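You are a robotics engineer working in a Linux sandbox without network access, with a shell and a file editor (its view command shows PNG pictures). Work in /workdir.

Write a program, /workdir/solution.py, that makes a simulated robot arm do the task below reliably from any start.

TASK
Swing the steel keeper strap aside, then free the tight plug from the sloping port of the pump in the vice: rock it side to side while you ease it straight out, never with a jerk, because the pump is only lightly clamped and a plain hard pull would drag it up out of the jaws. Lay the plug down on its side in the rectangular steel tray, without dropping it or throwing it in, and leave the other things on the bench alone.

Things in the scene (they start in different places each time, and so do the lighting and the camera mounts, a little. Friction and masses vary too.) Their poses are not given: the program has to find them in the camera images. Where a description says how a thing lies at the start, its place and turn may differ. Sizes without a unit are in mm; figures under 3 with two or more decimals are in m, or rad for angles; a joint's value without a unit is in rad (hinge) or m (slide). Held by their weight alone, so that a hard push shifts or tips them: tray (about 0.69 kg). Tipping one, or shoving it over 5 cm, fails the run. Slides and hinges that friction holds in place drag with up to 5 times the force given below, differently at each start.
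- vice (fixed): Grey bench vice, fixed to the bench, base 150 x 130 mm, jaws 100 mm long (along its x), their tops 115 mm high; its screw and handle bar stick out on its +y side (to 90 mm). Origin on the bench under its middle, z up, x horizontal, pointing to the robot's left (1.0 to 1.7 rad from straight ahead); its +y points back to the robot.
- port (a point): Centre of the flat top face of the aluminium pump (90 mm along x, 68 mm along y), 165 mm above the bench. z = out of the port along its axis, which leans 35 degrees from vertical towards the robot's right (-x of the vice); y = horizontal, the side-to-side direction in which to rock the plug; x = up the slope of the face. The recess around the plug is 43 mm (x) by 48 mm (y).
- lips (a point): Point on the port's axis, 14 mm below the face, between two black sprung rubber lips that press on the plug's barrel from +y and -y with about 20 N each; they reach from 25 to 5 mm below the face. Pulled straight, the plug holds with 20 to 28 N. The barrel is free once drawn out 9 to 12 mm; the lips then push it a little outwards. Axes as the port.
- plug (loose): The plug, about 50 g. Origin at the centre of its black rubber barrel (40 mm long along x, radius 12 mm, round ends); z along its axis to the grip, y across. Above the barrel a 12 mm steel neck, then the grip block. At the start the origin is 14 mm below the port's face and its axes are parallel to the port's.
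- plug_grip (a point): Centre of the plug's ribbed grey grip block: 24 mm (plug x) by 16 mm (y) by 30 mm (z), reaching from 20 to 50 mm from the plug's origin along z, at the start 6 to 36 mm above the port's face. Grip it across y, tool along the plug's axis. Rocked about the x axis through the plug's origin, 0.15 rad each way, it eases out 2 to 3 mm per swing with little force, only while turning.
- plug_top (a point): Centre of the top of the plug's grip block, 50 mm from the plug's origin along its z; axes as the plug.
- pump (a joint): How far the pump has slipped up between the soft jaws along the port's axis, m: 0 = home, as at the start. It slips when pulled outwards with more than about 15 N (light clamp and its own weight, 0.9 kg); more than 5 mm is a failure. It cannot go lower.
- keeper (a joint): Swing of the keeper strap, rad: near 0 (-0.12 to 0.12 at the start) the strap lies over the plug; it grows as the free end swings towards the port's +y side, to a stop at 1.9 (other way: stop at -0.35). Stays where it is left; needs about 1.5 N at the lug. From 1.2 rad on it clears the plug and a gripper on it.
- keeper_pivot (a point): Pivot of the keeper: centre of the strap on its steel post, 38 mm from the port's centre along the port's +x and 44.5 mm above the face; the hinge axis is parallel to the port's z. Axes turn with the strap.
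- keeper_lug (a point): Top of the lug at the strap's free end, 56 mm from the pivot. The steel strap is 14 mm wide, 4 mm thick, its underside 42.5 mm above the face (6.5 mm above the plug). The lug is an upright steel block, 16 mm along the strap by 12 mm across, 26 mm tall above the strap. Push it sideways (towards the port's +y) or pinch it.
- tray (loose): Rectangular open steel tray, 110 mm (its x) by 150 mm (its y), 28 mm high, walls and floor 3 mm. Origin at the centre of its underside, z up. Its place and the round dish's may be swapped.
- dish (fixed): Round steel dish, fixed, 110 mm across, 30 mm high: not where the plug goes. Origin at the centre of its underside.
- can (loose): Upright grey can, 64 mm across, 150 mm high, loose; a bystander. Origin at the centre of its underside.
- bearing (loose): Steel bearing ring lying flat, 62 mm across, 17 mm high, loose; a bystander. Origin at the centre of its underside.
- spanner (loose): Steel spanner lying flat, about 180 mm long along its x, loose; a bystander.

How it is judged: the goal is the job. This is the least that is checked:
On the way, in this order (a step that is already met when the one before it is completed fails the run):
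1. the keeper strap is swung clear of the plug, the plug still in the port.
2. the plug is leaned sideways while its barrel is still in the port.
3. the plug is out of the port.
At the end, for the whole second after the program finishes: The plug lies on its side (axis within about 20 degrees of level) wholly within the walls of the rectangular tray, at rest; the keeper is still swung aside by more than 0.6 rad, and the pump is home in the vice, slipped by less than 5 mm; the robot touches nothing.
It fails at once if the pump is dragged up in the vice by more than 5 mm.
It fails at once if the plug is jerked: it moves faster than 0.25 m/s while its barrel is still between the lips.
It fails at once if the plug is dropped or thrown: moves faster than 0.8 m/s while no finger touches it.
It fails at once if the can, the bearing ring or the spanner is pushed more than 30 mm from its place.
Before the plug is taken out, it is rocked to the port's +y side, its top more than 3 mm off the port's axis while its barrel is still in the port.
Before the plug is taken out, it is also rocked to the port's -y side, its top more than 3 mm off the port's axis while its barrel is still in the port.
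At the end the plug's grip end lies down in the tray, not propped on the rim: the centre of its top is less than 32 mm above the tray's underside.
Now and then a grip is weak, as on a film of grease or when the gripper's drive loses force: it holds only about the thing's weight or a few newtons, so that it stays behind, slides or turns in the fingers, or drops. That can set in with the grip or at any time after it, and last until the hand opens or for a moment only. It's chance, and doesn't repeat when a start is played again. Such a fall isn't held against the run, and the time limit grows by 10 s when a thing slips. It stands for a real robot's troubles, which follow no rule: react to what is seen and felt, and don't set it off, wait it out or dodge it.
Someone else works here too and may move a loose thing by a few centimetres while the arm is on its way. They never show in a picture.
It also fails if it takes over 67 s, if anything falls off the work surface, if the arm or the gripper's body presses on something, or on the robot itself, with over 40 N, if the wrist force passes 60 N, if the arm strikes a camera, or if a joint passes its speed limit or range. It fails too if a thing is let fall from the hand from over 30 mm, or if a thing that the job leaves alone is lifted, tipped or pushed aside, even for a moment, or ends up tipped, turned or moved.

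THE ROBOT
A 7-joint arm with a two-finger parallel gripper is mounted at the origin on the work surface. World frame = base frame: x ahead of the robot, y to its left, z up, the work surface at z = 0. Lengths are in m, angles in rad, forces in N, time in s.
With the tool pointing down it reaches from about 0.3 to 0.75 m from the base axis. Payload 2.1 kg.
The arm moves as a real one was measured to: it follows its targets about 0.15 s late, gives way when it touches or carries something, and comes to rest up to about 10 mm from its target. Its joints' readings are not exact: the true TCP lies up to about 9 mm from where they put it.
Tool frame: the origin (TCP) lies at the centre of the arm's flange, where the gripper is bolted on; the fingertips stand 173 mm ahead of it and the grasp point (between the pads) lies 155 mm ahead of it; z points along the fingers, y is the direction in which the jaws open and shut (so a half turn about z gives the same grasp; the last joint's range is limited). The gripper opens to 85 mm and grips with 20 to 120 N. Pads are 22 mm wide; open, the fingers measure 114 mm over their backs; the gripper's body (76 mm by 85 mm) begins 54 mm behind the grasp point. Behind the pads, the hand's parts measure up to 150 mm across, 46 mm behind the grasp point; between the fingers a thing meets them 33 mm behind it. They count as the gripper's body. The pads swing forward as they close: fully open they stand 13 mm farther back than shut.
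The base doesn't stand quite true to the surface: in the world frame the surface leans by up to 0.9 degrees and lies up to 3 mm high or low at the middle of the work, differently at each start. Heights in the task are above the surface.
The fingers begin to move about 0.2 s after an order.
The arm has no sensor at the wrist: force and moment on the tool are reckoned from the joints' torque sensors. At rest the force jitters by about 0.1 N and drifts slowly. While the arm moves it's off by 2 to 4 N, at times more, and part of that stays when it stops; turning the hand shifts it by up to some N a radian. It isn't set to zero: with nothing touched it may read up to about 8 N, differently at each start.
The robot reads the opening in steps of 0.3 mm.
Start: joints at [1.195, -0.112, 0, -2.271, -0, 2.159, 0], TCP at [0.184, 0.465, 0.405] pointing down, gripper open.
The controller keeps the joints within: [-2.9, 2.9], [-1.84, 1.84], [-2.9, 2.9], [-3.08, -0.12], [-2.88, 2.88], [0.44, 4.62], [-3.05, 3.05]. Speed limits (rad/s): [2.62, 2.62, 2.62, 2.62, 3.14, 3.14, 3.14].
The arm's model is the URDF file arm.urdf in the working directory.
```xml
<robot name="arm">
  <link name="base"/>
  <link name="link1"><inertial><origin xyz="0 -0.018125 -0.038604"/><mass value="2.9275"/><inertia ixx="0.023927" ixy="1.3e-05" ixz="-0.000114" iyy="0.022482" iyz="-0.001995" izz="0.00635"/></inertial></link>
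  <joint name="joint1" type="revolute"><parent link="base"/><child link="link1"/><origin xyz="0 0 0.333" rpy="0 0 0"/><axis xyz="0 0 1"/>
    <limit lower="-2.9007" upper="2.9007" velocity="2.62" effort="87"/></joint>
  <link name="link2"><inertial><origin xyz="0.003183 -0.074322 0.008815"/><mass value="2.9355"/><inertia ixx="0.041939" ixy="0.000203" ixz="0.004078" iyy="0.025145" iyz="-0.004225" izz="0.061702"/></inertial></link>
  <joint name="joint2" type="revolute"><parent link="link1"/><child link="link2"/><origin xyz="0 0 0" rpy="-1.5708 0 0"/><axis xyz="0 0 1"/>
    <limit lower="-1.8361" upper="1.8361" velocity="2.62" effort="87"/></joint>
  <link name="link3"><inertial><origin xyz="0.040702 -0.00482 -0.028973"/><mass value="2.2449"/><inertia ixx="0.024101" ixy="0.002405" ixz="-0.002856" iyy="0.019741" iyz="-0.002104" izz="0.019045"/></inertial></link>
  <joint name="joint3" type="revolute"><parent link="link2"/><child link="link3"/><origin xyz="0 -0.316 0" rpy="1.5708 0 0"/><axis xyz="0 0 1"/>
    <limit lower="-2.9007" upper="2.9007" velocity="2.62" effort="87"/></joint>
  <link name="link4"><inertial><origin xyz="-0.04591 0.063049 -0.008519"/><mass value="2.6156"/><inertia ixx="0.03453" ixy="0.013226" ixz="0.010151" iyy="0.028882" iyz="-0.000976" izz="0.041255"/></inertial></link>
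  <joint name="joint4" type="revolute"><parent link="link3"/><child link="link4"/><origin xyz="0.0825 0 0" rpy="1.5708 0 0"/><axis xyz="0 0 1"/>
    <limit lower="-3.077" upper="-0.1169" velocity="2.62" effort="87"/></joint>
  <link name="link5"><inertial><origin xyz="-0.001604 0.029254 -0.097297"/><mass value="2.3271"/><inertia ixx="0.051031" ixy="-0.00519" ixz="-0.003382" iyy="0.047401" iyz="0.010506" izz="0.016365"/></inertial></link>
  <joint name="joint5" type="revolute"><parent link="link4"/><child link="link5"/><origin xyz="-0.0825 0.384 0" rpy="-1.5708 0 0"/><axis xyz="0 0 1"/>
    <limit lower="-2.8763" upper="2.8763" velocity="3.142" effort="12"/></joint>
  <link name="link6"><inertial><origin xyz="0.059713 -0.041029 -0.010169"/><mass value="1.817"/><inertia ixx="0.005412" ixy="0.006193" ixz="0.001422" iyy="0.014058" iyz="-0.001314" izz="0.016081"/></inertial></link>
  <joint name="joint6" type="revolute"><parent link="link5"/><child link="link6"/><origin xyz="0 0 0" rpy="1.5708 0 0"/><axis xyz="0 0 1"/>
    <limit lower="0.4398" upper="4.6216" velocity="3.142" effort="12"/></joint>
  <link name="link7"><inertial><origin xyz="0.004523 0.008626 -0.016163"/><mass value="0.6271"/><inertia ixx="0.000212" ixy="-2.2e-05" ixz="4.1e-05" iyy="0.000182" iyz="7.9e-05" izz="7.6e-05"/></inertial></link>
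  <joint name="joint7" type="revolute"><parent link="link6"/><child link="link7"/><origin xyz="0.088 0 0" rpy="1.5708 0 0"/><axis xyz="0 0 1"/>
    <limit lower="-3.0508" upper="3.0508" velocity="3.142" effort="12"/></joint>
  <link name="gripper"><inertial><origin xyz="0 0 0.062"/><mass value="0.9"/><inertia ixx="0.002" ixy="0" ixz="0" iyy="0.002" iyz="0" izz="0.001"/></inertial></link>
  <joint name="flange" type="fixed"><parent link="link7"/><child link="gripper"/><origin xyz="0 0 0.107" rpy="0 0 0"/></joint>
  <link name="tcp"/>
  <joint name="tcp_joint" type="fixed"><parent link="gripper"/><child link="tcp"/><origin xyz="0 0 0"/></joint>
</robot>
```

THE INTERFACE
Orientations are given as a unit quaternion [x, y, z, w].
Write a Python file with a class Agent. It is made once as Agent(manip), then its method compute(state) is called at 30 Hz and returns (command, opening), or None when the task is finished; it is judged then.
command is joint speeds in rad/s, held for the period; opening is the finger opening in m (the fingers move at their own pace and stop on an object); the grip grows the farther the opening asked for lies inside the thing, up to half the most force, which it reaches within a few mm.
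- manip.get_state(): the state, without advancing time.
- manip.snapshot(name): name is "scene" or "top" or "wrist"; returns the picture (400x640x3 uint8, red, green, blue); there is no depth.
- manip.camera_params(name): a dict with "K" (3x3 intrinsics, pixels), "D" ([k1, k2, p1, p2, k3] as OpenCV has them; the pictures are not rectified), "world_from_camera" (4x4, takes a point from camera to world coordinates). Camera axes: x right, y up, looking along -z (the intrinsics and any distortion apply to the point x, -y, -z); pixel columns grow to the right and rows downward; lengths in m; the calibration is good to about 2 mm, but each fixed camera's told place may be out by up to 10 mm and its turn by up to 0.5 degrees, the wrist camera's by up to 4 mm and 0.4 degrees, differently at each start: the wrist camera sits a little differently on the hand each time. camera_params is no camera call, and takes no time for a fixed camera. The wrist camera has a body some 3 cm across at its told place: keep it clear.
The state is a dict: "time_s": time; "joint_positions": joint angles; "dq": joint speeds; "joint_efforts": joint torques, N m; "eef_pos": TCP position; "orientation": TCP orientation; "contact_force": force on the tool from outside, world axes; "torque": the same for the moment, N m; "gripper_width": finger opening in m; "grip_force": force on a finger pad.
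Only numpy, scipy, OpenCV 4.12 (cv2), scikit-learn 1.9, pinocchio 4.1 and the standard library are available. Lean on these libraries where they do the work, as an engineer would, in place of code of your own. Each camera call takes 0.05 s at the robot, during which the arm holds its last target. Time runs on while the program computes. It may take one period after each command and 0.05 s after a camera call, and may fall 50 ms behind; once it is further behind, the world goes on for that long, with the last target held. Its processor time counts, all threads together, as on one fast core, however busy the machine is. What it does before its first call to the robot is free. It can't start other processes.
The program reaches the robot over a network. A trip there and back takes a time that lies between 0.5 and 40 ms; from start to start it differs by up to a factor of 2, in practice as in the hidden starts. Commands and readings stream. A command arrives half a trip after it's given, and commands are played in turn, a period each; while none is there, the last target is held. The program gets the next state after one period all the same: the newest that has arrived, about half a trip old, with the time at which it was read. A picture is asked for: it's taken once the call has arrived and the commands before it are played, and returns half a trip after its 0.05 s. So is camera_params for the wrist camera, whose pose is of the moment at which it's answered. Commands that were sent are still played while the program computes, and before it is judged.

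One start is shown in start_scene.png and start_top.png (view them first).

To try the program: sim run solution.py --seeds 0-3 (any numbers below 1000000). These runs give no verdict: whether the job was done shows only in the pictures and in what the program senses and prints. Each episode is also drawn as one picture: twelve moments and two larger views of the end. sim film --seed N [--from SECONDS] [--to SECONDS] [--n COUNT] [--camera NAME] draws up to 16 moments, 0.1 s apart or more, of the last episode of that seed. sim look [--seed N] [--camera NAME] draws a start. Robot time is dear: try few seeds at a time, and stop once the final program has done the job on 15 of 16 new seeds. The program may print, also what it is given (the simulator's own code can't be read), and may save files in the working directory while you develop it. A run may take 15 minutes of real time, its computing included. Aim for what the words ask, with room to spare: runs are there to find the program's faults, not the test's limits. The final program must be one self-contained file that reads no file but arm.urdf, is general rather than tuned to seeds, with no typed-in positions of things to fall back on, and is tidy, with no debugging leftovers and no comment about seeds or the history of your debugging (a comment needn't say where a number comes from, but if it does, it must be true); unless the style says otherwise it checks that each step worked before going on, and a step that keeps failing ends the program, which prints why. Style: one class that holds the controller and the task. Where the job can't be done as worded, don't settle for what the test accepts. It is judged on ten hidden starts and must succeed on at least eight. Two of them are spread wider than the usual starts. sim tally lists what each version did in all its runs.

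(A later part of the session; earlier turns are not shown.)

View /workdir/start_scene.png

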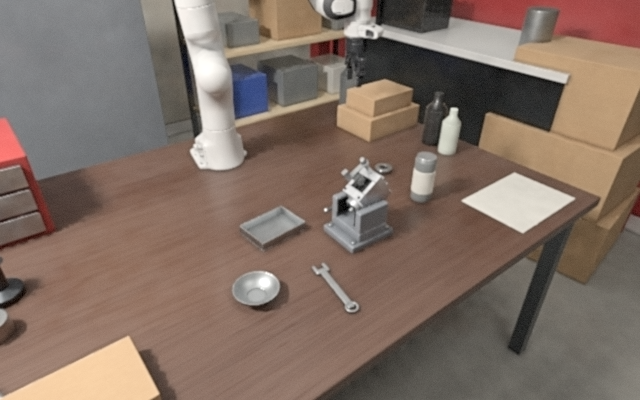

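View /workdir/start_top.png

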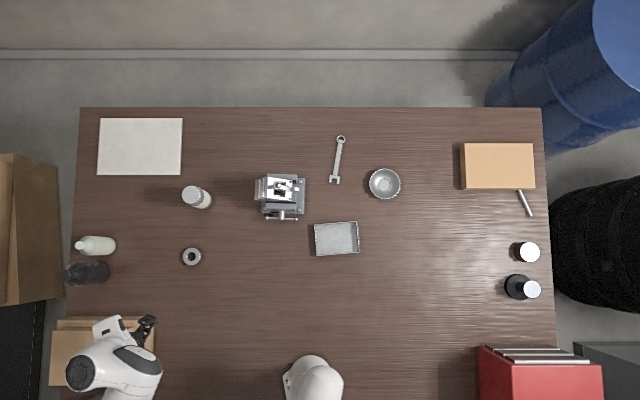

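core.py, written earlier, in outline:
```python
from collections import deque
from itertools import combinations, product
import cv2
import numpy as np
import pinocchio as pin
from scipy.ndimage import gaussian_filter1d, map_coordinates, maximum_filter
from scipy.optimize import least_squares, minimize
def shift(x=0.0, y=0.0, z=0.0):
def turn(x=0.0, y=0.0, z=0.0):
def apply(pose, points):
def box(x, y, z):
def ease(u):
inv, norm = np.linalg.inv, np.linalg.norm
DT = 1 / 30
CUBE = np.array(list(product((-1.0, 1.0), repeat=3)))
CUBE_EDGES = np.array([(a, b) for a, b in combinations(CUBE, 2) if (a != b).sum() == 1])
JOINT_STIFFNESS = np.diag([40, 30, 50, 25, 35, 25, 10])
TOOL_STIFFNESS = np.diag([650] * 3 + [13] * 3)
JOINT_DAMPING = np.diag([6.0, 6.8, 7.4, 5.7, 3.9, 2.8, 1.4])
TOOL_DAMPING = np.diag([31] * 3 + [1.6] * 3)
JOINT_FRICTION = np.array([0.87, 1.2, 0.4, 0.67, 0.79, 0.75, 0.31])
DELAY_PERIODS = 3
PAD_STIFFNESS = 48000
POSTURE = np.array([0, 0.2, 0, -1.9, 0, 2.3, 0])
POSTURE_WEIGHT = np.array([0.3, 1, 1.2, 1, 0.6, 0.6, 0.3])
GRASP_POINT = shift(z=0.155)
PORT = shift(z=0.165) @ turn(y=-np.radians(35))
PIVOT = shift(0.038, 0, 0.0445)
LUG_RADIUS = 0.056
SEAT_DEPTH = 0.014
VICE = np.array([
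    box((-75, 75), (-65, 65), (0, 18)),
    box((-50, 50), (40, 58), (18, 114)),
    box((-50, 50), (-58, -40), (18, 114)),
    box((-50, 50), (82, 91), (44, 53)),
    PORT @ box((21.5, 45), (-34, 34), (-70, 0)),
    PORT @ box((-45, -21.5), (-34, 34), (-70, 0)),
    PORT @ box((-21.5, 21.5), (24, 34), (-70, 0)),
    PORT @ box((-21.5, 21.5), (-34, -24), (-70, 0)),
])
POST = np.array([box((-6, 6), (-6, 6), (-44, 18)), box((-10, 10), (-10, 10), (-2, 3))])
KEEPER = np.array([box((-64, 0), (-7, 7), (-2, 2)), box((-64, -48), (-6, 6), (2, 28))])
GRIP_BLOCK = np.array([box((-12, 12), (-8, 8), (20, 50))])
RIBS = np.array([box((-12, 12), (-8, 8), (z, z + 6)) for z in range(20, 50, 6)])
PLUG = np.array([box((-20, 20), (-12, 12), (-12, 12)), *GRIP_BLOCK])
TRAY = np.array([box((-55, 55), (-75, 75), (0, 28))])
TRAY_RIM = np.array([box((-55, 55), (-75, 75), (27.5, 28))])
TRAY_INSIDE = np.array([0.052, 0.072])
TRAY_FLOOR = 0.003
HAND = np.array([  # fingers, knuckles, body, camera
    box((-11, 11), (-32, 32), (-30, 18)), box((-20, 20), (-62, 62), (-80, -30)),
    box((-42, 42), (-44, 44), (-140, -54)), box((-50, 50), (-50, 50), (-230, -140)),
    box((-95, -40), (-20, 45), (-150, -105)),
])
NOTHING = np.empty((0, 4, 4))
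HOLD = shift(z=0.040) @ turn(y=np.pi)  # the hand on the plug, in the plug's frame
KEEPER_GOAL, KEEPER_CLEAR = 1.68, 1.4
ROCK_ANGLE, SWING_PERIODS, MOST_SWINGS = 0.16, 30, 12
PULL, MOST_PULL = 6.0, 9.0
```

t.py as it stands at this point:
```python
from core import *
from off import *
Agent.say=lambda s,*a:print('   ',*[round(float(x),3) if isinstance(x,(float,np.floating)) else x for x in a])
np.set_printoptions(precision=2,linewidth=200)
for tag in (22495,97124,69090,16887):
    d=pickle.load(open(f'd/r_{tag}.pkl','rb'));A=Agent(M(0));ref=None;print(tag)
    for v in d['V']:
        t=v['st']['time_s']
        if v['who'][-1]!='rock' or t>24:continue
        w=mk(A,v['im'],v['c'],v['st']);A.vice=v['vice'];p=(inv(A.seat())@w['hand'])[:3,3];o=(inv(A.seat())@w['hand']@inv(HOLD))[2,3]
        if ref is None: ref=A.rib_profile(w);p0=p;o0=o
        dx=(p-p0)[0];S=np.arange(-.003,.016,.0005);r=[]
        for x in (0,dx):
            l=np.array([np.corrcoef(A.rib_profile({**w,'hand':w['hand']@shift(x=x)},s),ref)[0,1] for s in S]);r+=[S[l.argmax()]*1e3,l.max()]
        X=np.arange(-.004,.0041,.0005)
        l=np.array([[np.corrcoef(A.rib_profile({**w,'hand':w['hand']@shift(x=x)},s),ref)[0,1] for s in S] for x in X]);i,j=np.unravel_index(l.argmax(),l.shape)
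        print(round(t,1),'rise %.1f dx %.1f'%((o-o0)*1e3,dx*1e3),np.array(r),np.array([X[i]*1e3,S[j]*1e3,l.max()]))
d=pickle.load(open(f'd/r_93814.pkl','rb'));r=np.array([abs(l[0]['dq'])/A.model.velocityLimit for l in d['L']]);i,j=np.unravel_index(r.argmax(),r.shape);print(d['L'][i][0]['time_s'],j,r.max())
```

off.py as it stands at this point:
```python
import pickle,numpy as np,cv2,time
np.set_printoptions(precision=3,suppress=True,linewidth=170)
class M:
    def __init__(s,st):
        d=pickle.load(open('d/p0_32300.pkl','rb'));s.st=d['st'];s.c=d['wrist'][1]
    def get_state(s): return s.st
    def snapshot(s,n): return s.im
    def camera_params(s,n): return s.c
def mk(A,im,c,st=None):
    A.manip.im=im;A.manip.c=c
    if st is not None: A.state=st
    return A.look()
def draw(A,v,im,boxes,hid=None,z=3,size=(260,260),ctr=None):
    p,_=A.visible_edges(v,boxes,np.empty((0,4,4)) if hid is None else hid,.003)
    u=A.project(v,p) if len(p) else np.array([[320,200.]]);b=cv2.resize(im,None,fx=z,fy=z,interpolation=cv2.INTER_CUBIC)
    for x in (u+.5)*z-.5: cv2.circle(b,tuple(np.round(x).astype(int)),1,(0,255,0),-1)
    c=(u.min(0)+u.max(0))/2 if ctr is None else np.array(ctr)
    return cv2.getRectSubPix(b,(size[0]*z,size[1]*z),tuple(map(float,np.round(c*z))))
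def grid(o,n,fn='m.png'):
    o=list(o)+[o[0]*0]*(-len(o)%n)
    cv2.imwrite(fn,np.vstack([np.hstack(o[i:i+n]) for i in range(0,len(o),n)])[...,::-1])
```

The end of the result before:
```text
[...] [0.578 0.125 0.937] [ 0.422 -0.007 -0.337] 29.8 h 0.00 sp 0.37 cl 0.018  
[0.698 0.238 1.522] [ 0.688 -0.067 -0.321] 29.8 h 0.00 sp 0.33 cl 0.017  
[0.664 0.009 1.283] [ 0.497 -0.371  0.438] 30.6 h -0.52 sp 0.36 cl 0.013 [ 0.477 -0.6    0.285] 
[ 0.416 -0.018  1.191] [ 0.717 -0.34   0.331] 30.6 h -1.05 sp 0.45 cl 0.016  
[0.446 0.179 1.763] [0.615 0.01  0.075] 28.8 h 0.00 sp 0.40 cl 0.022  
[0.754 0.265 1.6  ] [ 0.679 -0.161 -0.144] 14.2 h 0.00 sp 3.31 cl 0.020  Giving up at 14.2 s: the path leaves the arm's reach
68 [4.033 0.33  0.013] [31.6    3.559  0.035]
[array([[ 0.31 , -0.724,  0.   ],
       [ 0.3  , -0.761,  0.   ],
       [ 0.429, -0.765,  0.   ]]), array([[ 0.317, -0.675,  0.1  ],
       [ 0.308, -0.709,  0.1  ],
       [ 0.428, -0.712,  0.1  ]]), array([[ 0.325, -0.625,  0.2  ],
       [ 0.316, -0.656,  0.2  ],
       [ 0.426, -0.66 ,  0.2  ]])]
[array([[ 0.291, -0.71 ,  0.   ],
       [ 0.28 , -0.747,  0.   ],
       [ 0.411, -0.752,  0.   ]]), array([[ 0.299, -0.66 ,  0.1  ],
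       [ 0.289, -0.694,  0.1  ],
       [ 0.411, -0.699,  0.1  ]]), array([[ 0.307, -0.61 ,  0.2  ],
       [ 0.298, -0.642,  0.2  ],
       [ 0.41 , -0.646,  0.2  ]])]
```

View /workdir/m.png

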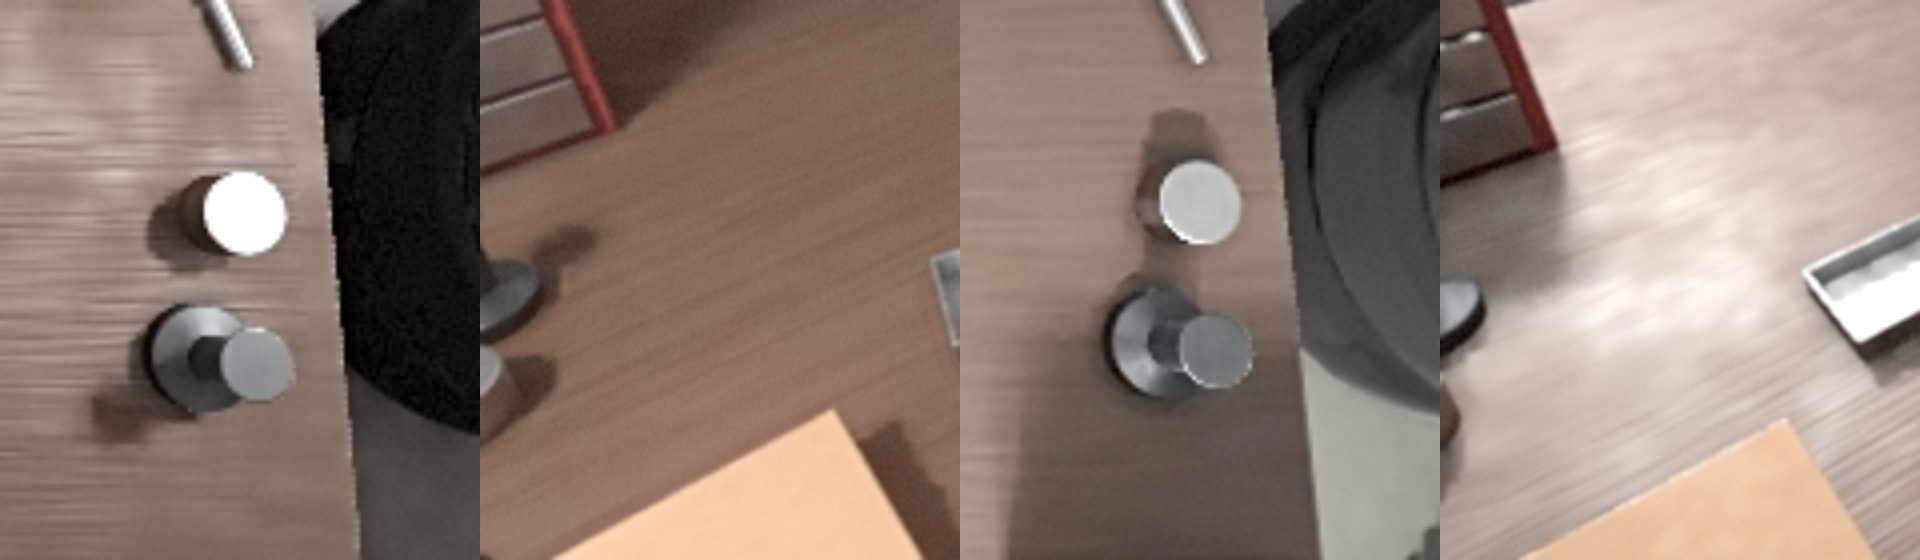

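```bash
cd /workdir; for s in $(seq 200 239); do sim look --seed $s --camera top; done | awk '{print $2}' > looks.txt; cat > t.py <<'E'
from core import *
from off import *
R=[];Agent.say=lambda s,*a:R.append(a[1:])
d=pickle.load(open('d/p0_32300.pkl','rb'));A=Agent(M(0));o=[]
for f in open('looks.txt').read().split():
    im=cv2.imread(f)[...,::-1].copy();w=mk(A,im,d['top'][1]);v=A.find_on_bench([w],VICE,(1,1.35,1.7));t=A.find_on_bench([w],TRAY,np.arange(-1.5,1.5,.5))
    for p,c in((v,(255,0,0)),(t,(0,255,0))):
        if p is not None: cv2.circle(im,tuple(A.project(w,p[:3,3])[0].astype(int)),6,c,-1)
    o.append(im[100:320,130:500])
R=np.array(R).reshape(-1,8);print(R[np.argsort(R[:,0])]);grid(o,5)
E
python t.py
```

View /workdir/m.png

```text
[[ 0.405 -0.188  1.753  0.791  0.403 -0.189  0.201  0.933]
 [ 0.447  0.08   1.688  0.871  0.567 -0.245 -0.212  0.913]
 [ 0.469  0.038  1.256  0.863  0.51  -0.356  0.173  0.927]
 [ 0.473  0.162  1.015  0.884  0.561 -0.3    0.231  0.941]
 [ 0.481  0.149  1.428  0.871  0.518 -0.234  0.232  0.913]
 [ 0.485  0.044  1.281  0.882  0.449 -0.182 -0.25   0.941]
 [ 0.488  0.057  1.45   0.845  0.412 -0.154  0.19   0.933]
 [ 0.489  0.052  1.174  0.878  0.574 -0.203 -0.066  0.936]
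 [ 0.49   0.147  1.521  0.865  0.478 -0.191 -0.282  0.94 ]
 [ 0.498  0.045  1.499  0.849  0.514 -0.191 -0.106  0.911]
 [ 0.501  0.197  1.203  0.837  0.357 -0.259  0.206  0.926]
 [ 0.518  0.001  1.669  0.795  0.665 -0.335 -0.114  0.908]
 [ 0.523  0.101  1.29   0.861  0.599 -0.378  0.145  0.904]
 [ 0.525  0.021  1.057  0.816  0.554 -0.318  0.193  0.929]
 [ 0.534  0.057  1.54   0.88   0.514 -0.434  0.234  0.909]
 [ 0.536  0.22   1.451  0.853  0.592 -0.068  0.115  0.921]
 [ 0.539  0.179  1.488  0.852  0.632 -0.278  0.149  0.852]
 [ 0.562  0.174  1.425  0.824  0.475 -0.168 -0.014  0.895]
 [ 0.575  0.031  1.252  0.86   0.667 -0.253  0.257  0.929]
 [ 0.585  0.224  1.11   0.897  0.502 -0.146 -0.271  0.946]
 [ 0.588  0.231  1.251  0.85   0.487 -0.266  0.1    0.917]
 [ 0.613  0.097  1.169  0.87   0.442 -0.242  0.132  0.934]
 [ 0.614 -0.015  1.616  0.806  0.427 -0.192 -0.16   0.929]
 [ 0.614  0.217  1.395  0.889  0.523 -0.406 -0.154  0.925]
 [ 0.618  0.127  1.387  0.834  0.467 -0.361  0.     0.893]
 [ 0.622  0.134  1.035  0.824  0.384 -0.215 -0.011  0.917]
 [ 0.624  0.087  1.191  0.874  0.459 -0.109 -0.175  0.942]
 [ 0.626  0.208  1.117  0.886  0.479 -0.215 -0.107  0.892]
 [ 0.643  0.186  1.394  0.88   0.42  -0.186  0.05   0.944]
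 [ 0.645  0.22   1.388  0.875  0.442 -0.194 -0.216  0.94 ]
 [ 0.648  0.012  1.573  0.859  0.508 -0.399 -0.164  0.857]
 [ 0.654  0.206  1.123  0.871  0.586 -0.215 -0.221  0.913]
 [ 0.655  0.131  1.15   0.879  0.649 -0.189  0.066  0.874]
 [ 0.655  0.013  1.174  0.877  0.357 -0.259  0.145  0.851]
 [ 0.657  0.237  1.594  0.857  0.343 -0.278 -0.232  0.914]
 [ 0.662  0.158  1.217  0.867  0.459 -0.065 -0.246  0.933]
 [ 0.667  0.079  1.342  0.838  0.566 -0.097  0.16   0.92 ]
 [ 0.668  0.164  1.722  0.859  0.493 -0.219 -0.226  0.937]
 [ 0.686  0.166  1.601  0.866  0.449 -0.098  0.051  0.942]
 [ 0.738  0.108  1.41   0.876  0.419 -0.232 -0.048  0.891]]
```

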